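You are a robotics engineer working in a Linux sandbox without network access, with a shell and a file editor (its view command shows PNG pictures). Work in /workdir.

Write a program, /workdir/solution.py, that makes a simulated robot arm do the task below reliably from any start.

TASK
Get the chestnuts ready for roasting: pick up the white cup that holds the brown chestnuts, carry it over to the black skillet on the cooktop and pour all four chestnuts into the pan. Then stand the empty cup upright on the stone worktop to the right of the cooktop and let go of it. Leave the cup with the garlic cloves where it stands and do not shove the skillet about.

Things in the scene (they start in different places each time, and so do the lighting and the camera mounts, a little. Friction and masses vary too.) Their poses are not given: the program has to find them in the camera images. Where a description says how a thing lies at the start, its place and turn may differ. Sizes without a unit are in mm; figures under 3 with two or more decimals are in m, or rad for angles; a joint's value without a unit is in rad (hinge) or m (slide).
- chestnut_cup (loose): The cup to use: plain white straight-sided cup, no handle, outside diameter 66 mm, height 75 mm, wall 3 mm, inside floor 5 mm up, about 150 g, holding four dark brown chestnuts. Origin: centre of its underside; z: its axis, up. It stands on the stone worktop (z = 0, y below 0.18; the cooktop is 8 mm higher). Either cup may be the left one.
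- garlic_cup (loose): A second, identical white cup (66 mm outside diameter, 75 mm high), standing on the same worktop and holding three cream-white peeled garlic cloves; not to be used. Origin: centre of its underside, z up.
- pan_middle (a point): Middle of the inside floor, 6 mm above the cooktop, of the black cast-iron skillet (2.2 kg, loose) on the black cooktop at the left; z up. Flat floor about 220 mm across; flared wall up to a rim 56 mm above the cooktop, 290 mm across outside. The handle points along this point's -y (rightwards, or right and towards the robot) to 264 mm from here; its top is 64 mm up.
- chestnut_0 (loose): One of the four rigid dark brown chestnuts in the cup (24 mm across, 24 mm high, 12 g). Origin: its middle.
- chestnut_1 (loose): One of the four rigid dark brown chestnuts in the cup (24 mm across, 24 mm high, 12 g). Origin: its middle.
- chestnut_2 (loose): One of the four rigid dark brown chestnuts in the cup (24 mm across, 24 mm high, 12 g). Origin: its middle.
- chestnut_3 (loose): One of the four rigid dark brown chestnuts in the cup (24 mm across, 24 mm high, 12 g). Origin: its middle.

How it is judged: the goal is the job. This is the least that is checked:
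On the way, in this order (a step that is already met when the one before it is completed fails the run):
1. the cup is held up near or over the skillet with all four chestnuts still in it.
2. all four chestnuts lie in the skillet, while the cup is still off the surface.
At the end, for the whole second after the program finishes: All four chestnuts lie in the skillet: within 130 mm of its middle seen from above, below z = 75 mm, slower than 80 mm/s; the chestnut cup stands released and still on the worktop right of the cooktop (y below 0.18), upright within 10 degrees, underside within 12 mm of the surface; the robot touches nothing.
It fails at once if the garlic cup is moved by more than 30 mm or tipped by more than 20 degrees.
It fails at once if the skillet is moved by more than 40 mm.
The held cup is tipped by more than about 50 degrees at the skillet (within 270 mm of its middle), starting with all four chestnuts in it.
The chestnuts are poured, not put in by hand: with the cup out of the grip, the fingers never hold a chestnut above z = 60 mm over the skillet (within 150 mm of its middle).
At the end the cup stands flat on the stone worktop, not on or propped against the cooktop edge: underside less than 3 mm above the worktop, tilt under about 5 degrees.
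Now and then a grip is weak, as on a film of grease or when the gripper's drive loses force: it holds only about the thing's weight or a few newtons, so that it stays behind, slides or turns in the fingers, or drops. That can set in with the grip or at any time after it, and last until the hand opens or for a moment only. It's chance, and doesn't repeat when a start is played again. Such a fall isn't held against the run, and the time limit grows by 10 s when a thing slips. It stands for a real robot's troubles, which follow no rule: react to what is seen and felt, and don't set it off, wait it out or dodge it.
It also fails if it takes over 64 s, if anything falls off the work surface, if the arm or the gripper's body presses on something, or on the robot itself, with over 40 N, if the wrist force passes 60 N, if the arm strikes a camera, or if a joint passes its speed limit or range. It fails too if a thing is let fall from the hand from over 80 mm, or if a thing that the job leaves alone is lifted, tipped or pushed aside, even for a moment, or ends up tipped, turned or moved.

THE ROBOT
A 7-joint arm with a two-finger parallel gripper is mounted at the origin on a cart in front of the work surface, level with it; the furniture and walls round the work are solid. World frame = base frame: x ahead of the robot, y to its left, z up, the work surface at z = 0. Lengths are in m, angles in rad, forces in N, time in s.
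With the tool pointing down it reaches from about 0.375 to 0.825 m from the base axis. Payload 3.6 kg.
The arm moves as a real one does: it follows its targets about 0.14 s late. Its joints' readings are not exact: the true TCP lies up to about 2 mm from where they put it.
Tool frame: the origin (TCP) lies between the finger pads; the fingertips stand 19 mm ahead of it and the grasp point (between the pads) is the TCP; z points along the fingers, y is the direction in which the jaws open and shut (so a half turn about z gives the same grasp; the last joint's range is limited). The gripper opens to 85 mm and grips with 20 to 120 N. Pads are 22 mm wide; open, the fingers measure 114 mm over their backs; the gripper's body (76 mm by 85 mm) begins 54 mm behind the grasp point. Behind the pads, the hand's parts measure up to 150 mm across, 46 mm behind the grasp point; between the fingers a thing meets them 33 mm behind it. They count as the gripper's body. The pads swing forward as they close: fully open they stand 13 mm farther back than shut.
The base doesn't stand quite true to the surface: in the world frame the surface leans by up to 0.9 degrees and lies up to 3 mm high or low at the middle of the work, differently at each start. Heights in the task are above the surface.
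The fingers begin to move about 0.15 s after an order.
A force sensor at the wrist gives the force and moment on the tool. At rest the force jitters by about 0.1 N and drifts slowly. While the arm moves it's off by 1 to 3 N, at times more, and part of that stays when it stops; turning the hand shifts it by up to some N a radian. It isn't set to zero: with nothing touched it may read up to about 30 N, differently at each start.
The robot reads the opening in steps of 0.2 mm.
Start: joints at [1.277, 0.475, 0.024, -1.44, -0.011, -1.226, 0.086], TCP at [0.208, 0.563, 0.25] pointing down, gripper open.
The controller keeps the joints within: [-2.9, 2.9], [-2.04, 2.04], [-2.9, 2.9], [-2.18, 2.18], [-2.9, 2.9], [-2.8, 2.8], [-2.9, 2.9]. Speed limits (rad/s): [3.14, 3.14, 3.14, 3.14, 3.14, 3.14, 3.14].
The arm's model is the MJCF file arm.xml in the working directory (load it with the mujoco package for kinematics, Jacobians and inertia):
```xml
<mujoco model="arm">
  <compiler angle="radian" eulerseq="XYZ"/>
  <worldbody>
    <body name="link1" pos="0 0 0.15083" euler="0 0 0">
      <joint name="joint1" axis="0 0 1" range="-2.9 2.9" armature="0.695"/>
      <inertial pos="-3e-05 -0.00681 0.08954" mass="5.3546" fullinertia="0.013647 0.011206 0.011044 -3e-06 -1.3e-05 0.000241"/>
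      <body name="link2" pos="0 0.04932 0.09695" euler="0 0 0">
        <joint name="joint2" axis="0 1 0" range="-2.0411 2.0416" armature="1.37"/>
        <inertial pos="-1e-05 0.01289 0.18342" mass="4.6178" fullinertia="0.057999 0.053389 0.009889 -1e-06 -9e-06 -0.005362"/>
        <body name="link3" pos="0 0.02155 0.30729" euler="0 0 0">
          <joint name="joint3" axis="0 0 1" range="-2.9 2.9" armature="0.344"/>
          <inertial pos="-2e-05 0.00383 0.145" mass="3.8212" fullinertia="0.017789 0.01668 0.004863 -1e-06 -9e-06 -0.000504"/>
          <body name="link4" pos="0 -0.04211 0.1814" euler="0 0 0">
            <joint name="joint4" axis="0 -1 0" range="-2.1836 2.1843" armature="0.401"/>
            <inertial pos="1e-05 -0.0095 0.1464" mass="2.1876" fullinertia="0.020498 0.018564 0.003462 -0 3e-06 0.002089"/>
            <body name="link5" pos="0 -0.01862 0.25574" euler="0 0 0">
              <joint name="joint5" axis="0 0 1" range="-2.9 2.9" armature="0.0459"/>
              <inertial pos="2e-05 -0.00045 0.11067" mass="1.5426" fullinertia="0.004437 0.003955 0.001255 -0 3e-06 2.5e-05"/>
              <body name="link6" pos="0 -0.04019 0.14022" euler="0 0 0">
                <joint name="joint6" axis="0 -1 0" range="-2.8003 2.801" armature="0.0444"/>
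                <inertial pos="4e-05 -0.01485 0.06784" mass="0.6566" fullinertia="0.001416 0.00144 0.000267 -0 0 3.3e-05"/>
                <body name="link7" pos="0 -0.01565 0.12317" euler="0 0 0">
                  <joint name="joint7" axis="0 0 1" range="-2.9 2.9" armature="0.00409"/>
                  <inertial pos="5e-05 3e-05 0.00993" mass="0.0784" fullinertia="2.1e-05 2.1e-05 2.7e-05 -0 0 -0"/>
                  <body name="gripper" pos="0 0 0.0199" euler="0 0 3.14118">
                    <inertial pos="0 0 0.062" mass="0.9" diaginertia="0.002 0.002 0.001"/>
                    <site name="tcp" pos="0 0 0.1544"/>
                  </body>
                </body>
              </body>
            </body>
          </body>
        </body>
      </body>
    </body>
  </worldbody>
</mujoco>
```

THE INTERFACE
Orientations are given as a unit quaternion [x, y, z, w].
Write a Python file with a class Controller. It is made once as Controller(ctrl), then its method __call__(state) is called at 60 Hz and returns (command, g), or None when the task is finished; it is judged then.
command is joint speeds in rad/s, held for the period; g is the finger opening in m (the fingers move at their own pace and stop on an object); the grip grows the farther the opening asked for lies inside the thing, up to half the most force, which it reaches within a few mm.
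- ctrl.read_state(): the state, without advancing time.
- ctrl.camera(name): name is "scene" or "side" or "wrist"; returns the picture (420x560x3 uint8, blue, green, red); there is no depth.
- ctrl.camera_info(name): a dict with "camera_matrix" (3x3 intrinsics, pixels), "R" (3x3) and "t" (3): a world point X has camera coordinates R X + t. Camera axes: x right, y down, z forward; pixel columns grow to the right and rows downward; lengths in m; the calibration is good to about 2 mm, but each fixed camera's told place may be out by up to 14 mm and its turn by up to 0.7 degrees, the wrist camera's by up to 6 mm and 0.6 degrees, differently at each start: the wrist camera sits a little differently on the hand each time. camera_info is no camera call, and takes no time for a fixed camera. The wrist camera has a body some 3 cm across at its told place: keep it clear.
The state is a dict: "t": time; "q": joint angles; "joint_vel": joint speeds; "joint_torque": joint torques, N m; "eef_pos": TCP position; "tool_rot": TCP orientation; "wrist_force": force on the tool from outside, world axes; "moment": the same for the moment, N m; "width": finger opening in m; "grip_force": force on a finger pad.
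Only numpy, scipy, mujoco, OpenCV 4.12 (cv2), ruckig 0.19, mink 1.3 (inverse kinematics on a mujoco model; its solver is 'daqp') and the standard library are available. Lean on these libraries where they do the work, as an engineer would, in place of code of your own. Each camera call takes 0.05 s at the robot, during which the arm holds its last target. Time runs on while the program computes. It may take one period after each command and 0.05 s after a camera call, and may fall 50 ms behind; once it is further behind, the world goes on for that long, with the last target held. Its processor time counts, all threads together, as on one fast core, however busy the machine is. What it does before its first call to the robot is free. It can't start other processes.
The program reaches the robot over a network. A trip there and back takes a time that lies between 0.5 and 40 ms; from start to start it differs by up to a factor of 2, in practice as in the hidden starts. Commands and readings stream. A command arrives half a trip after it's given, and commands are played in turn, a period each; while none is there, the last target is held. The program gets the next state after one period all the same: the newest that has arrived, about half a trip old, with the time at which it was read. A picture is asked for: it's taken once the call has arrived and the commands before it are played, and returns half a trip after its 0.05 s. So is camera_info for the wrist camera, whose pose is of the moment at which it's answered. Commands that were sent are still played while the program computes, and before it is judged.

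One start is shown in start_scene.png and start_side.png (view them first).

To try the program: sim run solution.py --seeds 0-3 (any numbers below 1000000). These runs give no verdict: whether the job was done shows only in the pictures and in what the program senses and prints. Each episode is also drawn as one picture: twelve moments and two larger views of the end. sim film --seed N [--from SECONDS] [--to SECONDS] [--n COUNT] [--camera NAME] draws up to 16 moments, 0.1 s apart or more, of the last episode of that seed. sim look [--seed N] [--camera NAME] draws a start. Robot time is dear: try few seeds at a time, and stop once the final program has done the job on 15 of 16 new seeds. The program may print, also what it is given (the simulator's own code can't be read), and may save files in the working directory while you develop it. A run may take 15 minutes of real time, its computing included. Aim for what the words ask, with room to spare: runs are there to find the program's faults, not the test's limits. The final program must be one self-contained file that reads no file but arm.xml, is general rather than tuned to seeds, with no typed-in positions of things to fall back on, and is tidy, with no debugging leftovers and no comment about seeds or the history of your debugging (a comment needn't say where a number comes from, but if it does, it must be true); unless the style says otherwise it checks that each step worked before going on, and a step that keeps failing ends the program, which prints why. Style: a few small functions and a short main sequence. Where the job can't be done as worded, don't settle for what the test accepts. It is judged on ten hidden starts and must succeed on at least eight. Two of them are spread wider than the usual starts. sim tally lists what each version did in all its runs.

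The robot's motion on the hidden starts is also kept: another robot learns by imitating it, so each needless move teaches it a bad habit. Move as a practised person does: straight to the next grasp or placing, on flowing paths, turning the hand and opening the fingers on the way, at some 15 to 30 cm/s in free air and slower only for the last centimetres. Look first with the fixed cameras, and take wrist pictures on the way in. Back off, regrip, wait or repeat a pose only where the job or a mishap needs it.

```bash
cd /workdir; ls -la; sim --help; nproc; python -V
```

View /workdir/start_scene.png

View /workdir/start_side.png

```text
total 668
drwxr-xr-x  3 agent agent   4096 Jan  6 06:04 .
drwxr-xr-x 23 root  root    4096 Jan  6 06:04 ..
-rw-r--r--  1 agent agent   2422 Jan  1  1970 arm.xml
drwxr-xr-x  2 agent agent   4096 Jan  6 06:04 pics
-rw-r--r--  1 agent agent 379083 Jan  1  1970 start_scene.png
-rw-r--r--  1 agent agent 285727 Jan  1  1970 start_side.png
usage: sim [-h] {run,look,film,tally} ...

positional arguments:
  {run,look,film,tally}

options:
  -h, --help            show this help message and exit
4
Python 3.13.15
```

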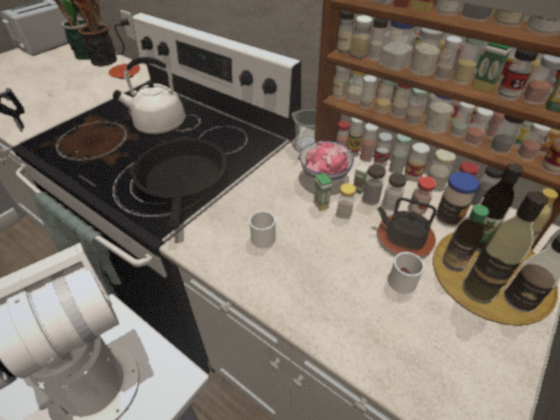

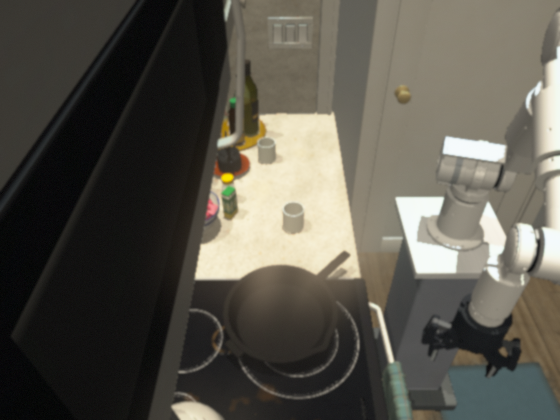

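```bash
cd /workdir; for c in run look film tally; do sim $c --help; done; ls pics; sim tally
```

```text
usage: sim run [-h] [--seeds SEEDS] [--film] program

positional arguments:
  program

options:
  -h, --help     show this help message and exit
  --seeds SEEDS
  --film
usage: sim look [-h] [--seed SEED] [--camera CAMERA]

options:
  -h, --help       show this help message and exit
  --seed SEED
  --camera CAMERA
usage: sim film [-h] [--seed SEED] [--from START] [--to STOP] [--n N]
                [--camera CAMERA]

options:
  -h, --help       show this help message and exit
  --seed SEED
  --from START
  --to STOP
  --n N
  --camera CAMERA
usage: sim tally [-h] [program]

positional arguments:
  program

options:
  -h, --help  show this help message and exit
no runs yet
```

```bash
cd /workdir; mkdir -p dev; cat > dev/grab.py <<'E'
import numpy as np, cv2, pickle, time, os
class Controller:
    def __init__(s, ctrl):
        s.c=ctrl
    def __call__(s, st):
        d={'st':st}
        for n in ['scene','side','wrist']:
            d[n]=(s.c.camera(n), s.c.camera_info(n))
        i=0
        while os.path.exists(f'/workdir/dev/g{i}.pkl'): i+=1
        pickle.dump(d,open(f'/workdir/dev/g{i}.pkl','wb'))
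        print(i,st); print({n:d[n][1] for n in ['scene','side','wrist']})
        return None
E
time sim run dev/grab.py --seeds 0; ls dev pics; sim look --seed 1 --camera wrist
```

```text
seed 0: ran (1.45 s)
  peaks (forces smoothed over 0.04 s; joint_speed as a share of its limit): {'wrist_N': 0.01, 'joint_speed': 0.0}
  printed:
    0 {'t': 0.0, 'q': array([ 1.27577736,  0.4792625 ,  0.026443  , -1.44042162, -0.01142761,
           -1.22411342,  0.08438   ]), 'joint_vel': array([-0.00104369, -0.00025486, -0.00086194,  0.00041259,  0.00020949,
            0.00162082,  0.00010455]), 'joint_torque': array([-1.24725778e-01, -3.72591781e+01, -2.50353020e+00,  1.88651433e+01,
           -1.69958383e+00,  1.61623114e-02,  5.34507549e-02]), 'eef_pos': array([0.20771365, 0.56362203, 0.24782449]), 'tool_rot': array([ 8.19882944e-01,  5.72529820e-01, -1.24682909e-03,  9.20043188e-05]), 'wrist_force': array([  4.34730431,   8.16971984, -13.67242802]), 'moment': array([ 0.1984277 , -0.25654006, -0.09190919]), 'grip_force': 0.0, 'width': 0.085428}
    {'scene': {'camera_matrix': array([[381.25456102,   0.        , 277.83736238],
           [  0.        , 381.25456102, 205.86617492],
           [  0.        ,   0.        ,   1.        ]]), 'R': array([[ 0.61966889, -0.78399252, -0.03696202],
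           [-0.58115065, -0.42667141, -0.69297578],
           [ 0.52751719,  0.45089604, -0.72001276]]), 't': array([-0.3673186 ,  0.31358897,  0.75966923])}, 'side': {'camera_matrix': array([[444.749771  ,   0.        , 276.22415688],
           [  0.        , 444.749771  , 205.04403674],
           [  0.        ,   0.        ,   1.        ]]), 'R': array([[-0.99988369, -0.01486727, -0.00340303],
           [-0.00755394,  0.67657568, -0.73633436],
           [ 0.01324969, -0.736223  , -0.67660929]]), 't': array([0.52045573, 0.08176691, 1.33392316])}, 'wrist': {'camera_matrix': array([[367.43169672,   0.        , 279.1639966 ],
           [  0.        , 367.43169672, 214.51690583],
           [  0.        ,   0.        ,   1.        ]]), 'R': array([[ 0.9389902 , -0.34394108, -0.00138919],
           [-0.32502746, -0.88866086,  0.32347958],
           [-0.11249243, -0.30329263, -0.94623413]]), 't': array([-0.01381741,  0.52653845,  0.57232563])}}
1 run
dev:
g0.pkl
grab.py

pics:
picture: /workdir/pics/look_1.png

real	0m19.353s
user	0m0.038s
sys	0m0.021s
```

```bash
cd /workdir; sed -i '/print(i,st)/d' dev/grab.py; time sim run dev/grab.py --seeds 1-11 | grep seed; ls dev pics
cat > dev/mont.py <<'E'
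import pickle,cv2,numpy as np
for n in ['scene','side']:
    ims=[pickle.load(open(f'dev/g{i}.pkl','rb'))[n][0] for i in range(12)]
    cv2.imwrite(f'dev/m_{n}.png',np.vstack([np.hstack(ims[i:i+3]) for i in range(0,12,3)]))
for i in range(12):
    d=pickle.load(open(f'dev/g{i}.pkl','rb'))
    from scipy.spatial.transform import Rotation as Ro
    Rt=Ro.from_quat(d['st']['tool_rot']).as_matrix(); w=d['wrist'][1]
    print([np.round(-d[n][1]['R'].T@d[n][1]['t'],3) for n in ['scene','side']], np.round(Rt.T@(-w['R'].T@w['t']-d['st']['eef_pos']),4), np.round(Rt.T@w['R'][2],3),np.round(Rt.T@w['R'][0],3))
E
python dev/mont.py
```

View /workdir/pics/look_1.png

View /workdir/dev/m_scene.png

View /workdir/dev/m_side.png

```text
seed 1: ran (1.45 s)
seed 2: ran (1.45 s)
seed 3: ran (1.45 s)
seed 4: ran (1.45 s)
seed 5: ran (1.45 s)
seed 6: ran (1.45 s)
seed 7: ran (1.45 s)
seed 8: ran (1.45 s)
seed 9: ran (1.45 s)
seed 10: ran (1.45 s)
seed 11: ran (1.45 s)
dev:
g0.pkl
g1.pkl
g10.pkl
g11.pkl
g2.pkl
g3.pkl
g4.pkl
g5.pkl
g6.pkl
g7.pkl
g8.pkl
g9.pkl
grab.py

pics:
look_1.png
[array([ 0.009, -0.497,  0.751]), array([0.503, 0.934, 0.965])] [ 0.0824  0.0129 -0.1236] [-0.321  0.     0.947] [0.001 1.    0.   ]
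[array([ 0.038, -0.469,  0.753]), array([0.533, 0.947, 0.977])] [ 0.0824  0.0128 -0.1236] [-0.321  0.     0.947] [0.001 1.    0.   ]
[array([-0.   , -0.492,  0.746]), array([0.526, 0.936, 0.984])] [ 0.0824  0.013  -0.1236] [-0.321  0.     0.947] [0. 1. 0.]
[array([ 0.003, -0.474,  0.745]), array([0.488, 0.943, 0.974])] [ 0.0824  0.013  -0.1236] [-0.321  0.     0.947] [0. 1. 0.]
[array([ 0.026, -0.46 ,  0.784]), array([0.518, 0.948, 0.979])] [ 0.0824  0.0131 -0.1236] [-0.321  0.     0.947] [0. 1. 0.]
[array([ 0.02 , -0.467,  0.743]), array([0.528, 0.923, 0.98 ])] [ 0.0824  0.013  -0.1236] [-0.321  0.     0.947] [0. 1. 0.]
[array([ 0.037, -0.458,  0.783]), array([0.513, 0.942, 0.989])] [ 0.0824  0.0129 -0.1235] [-0.322 -0.     0.947] [0. 1. 0.]
[array([-0.012, -0.486,  0.736]), array([0.496, 0.916, 0.966])] [ 0.0824  0.0129 -0.1236] [-0.321  0.     0.947] [0. 1. 0.]
[array([ 0.003, -0.465,  0.769]), array([0.534, 0.947, 0.975])] [ 0.0824  0.0129 -0.1236] [-0.321  0.     0.947] [0.001 1.    0.   ]
[array([ 0.008, -0.45 ,  0.755]), array([0.53 , 0.93 , 0.952])] [ 0.0824  0.013  -0.1235] [-0.322  0.     0.947] [0. 1. 0.]
[array([ 0.003, -0.466,  0.753]), array([0.527, 0.964, 0.966])] [ 0.0824  0.0129 -0.1236] [-0.322  0.     0.947] [0. 1. 0.]
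[array([-0.01 , -0.461,  0.763]), array([0.506, 0.944, 0.96 ])] [ 0.0824  0.0129 -0.1235] [-0.322  0.     0.947] [ 0.001  1.    -0.   ]

real	1m10.979s
user	0m0.045s
sys	0m0.035s
```

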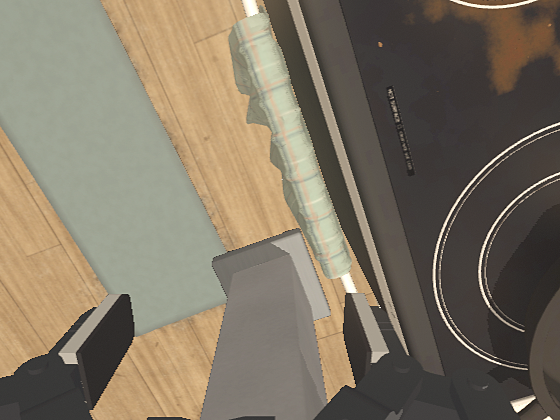

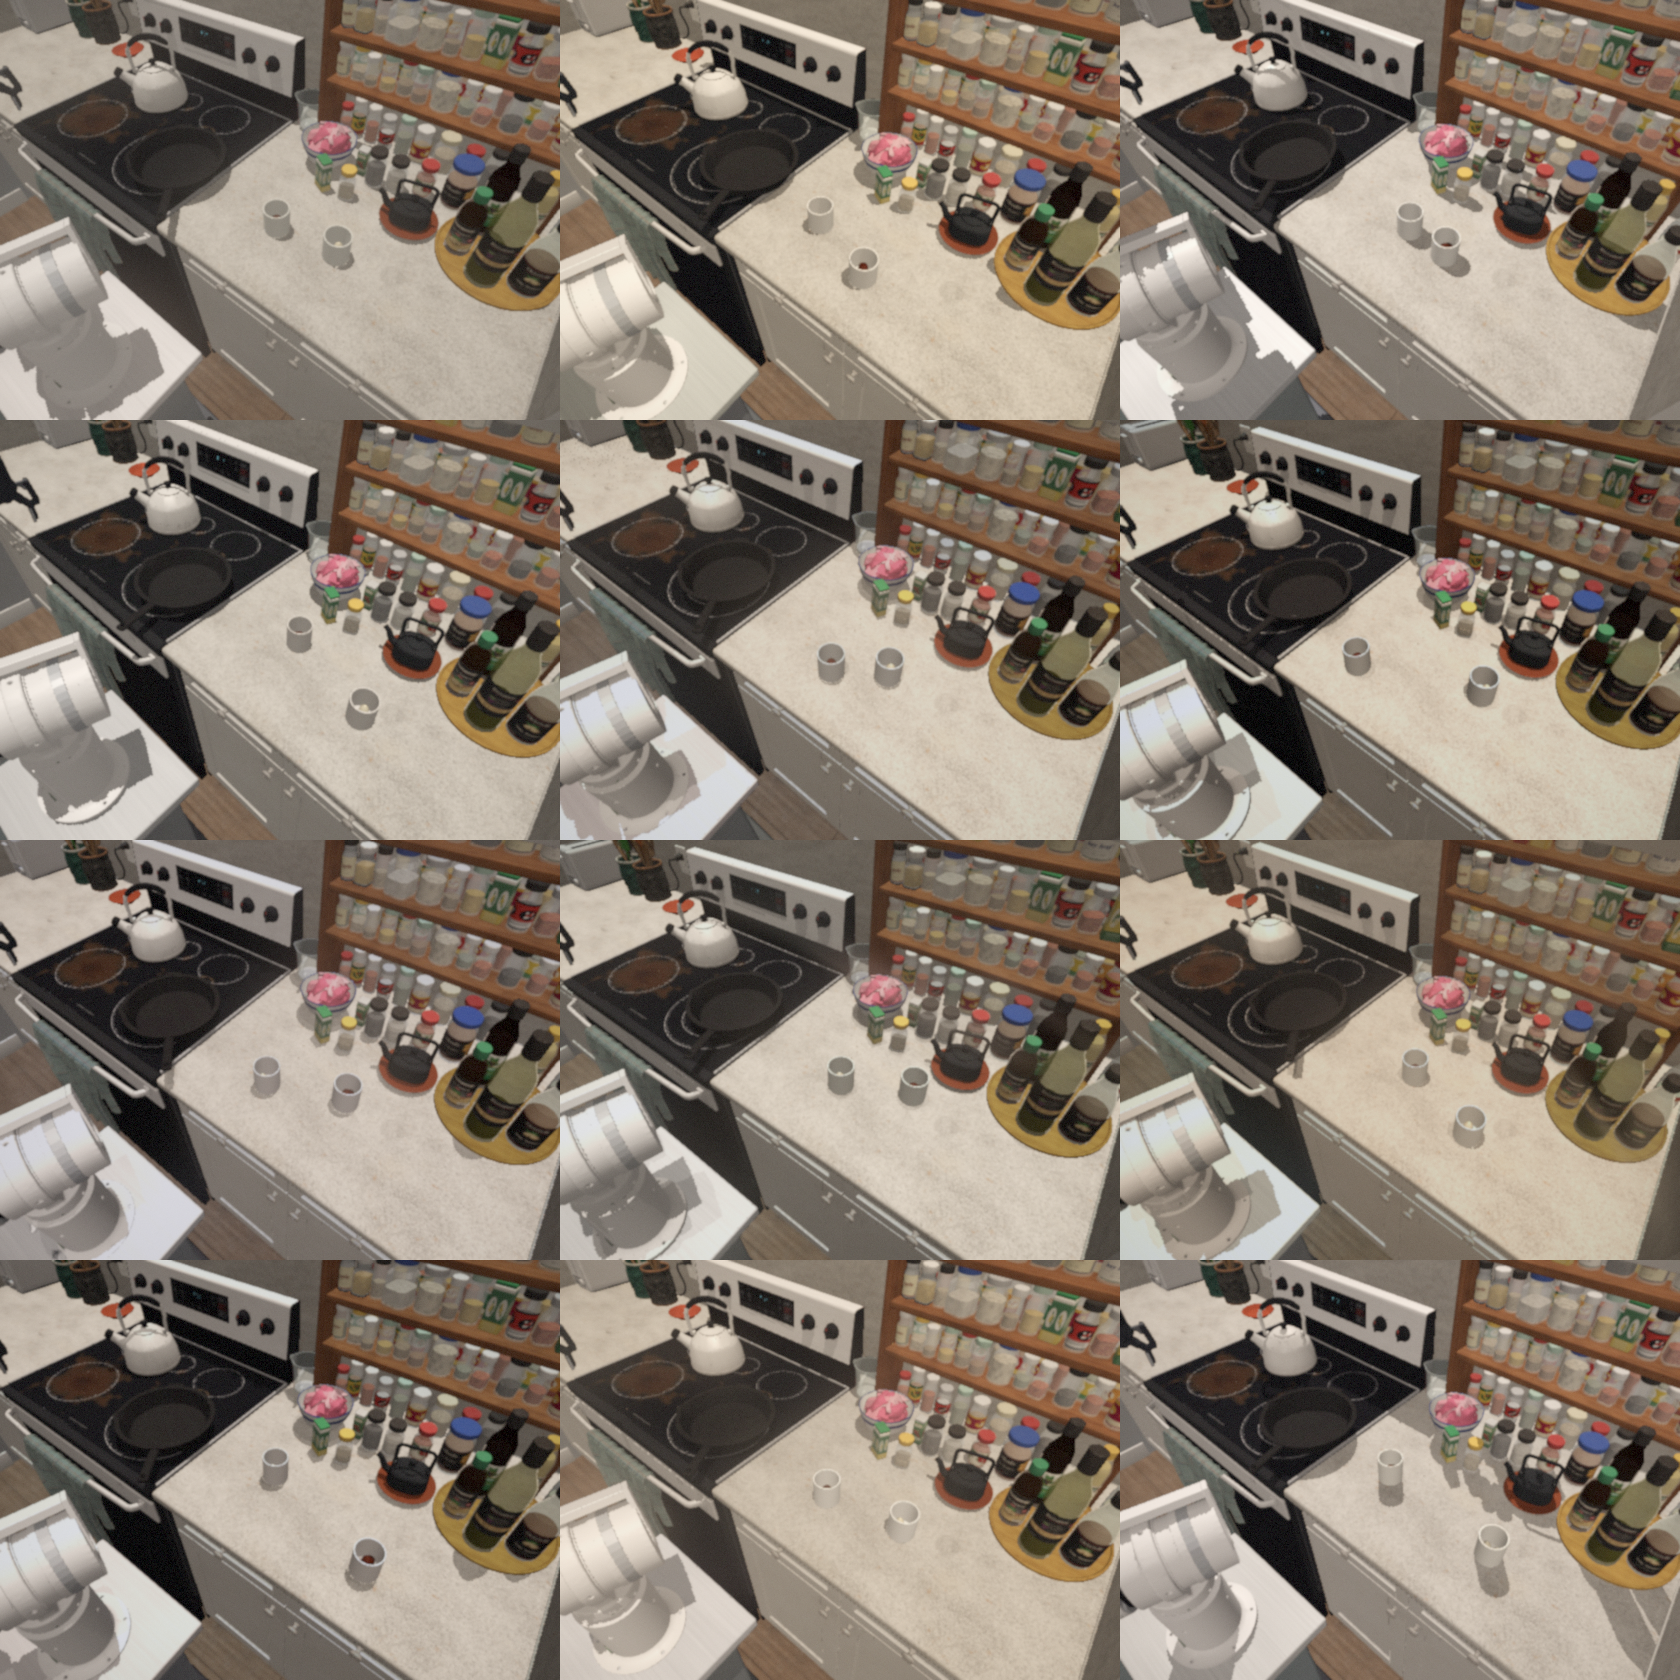

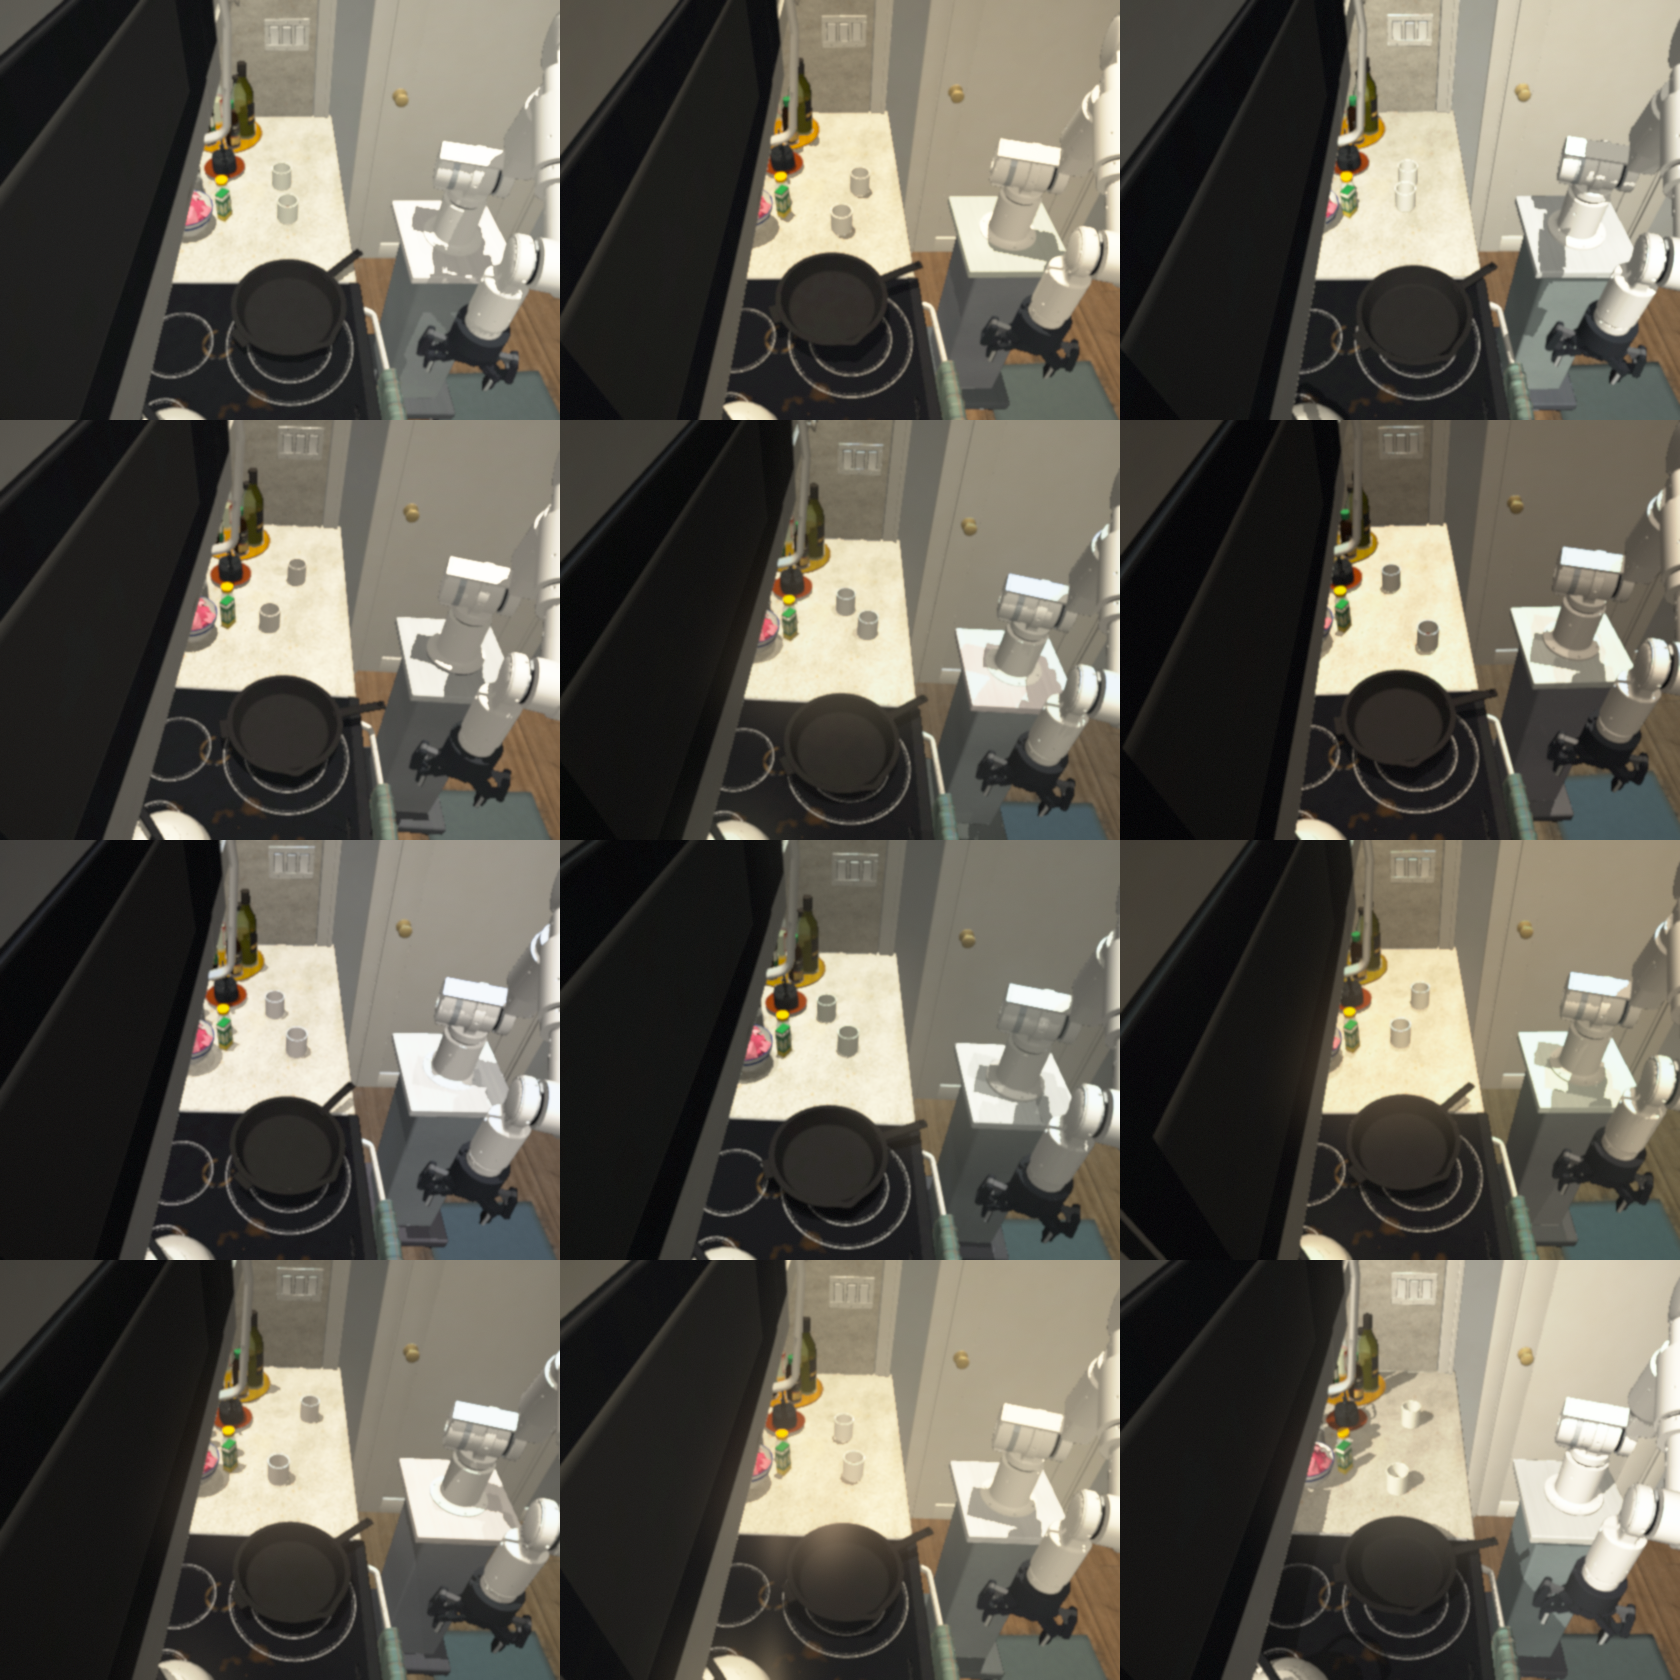

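```bash
cd /workdir; cat > dev/top.py <<'E'
import pickle,cv2,numpy as np
def proj(ci,P):
    c=P@ci['R'].T+ci['t']; u=c@ci['camera_matrix'].T; return u[...,:2]/u[...,2:]
def top(im,ci,z,x0=.2,x1=1.,y0=-.6,y1=.8,r=.0015):
    X,Y=np.meshgrid(np.arange(x1,x0,-r),np.arange(y1,y0,-r),indexing='ij')
    uv=proj(ci,np.stack([X,Y,X*0+z],-1)).astype(np.float32)
    o=cv2.remap(im,uv[...,0],uv[...,1],cv2.INTER_CUBIC)
    for x in np.arange(x0,x1,.1):
        cv2.line(o,(0,int((x1-x)/r)),(2000,int((x1-x)/r)),(0,255,0),1); cv2.putText(o,f'{x:.1f}',(0,int((x1-x)/r)),0,.4,(0,0,255))
    for y in np.arange(y0,y1,.1):
        cv2.line(o,(int((y1-y)/r),0),(int((y1-y)/r),2000),(0,255,0),1); cv2.putText(o,f'{y:.1f}',(int((y1-y)/r),10),0,.4,(0,0,255))
    return o
if __name__=='__main__':
    R=[]
    for i in (0,7,11):
        d=pickle.load(open(f'dev/g{i}.pkl','rb'))
        R.append(np.hstack([top(*d[n],0) for n in ('scene','side')]))
    cv2.imwrite('dev/t.png',np.vstack(R))
    ims=[cv2.resize(pickle.load(open(f'dev/g{i}.pkl','rb'))['scene'][0][170:330,200:420],None,fx=2.5,fy=2.5,interpolation=cv2.INTER_CUBIC) for i in range(12)]
    cv2.imwrite('dev/t2.png',np.vstack([np.hstack(ims[i:i+3]) for i in range(0,12,3)]))
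E
python dev/top.py
```

View /workdir/dev/t.png

View /workdir/dev/t2.png

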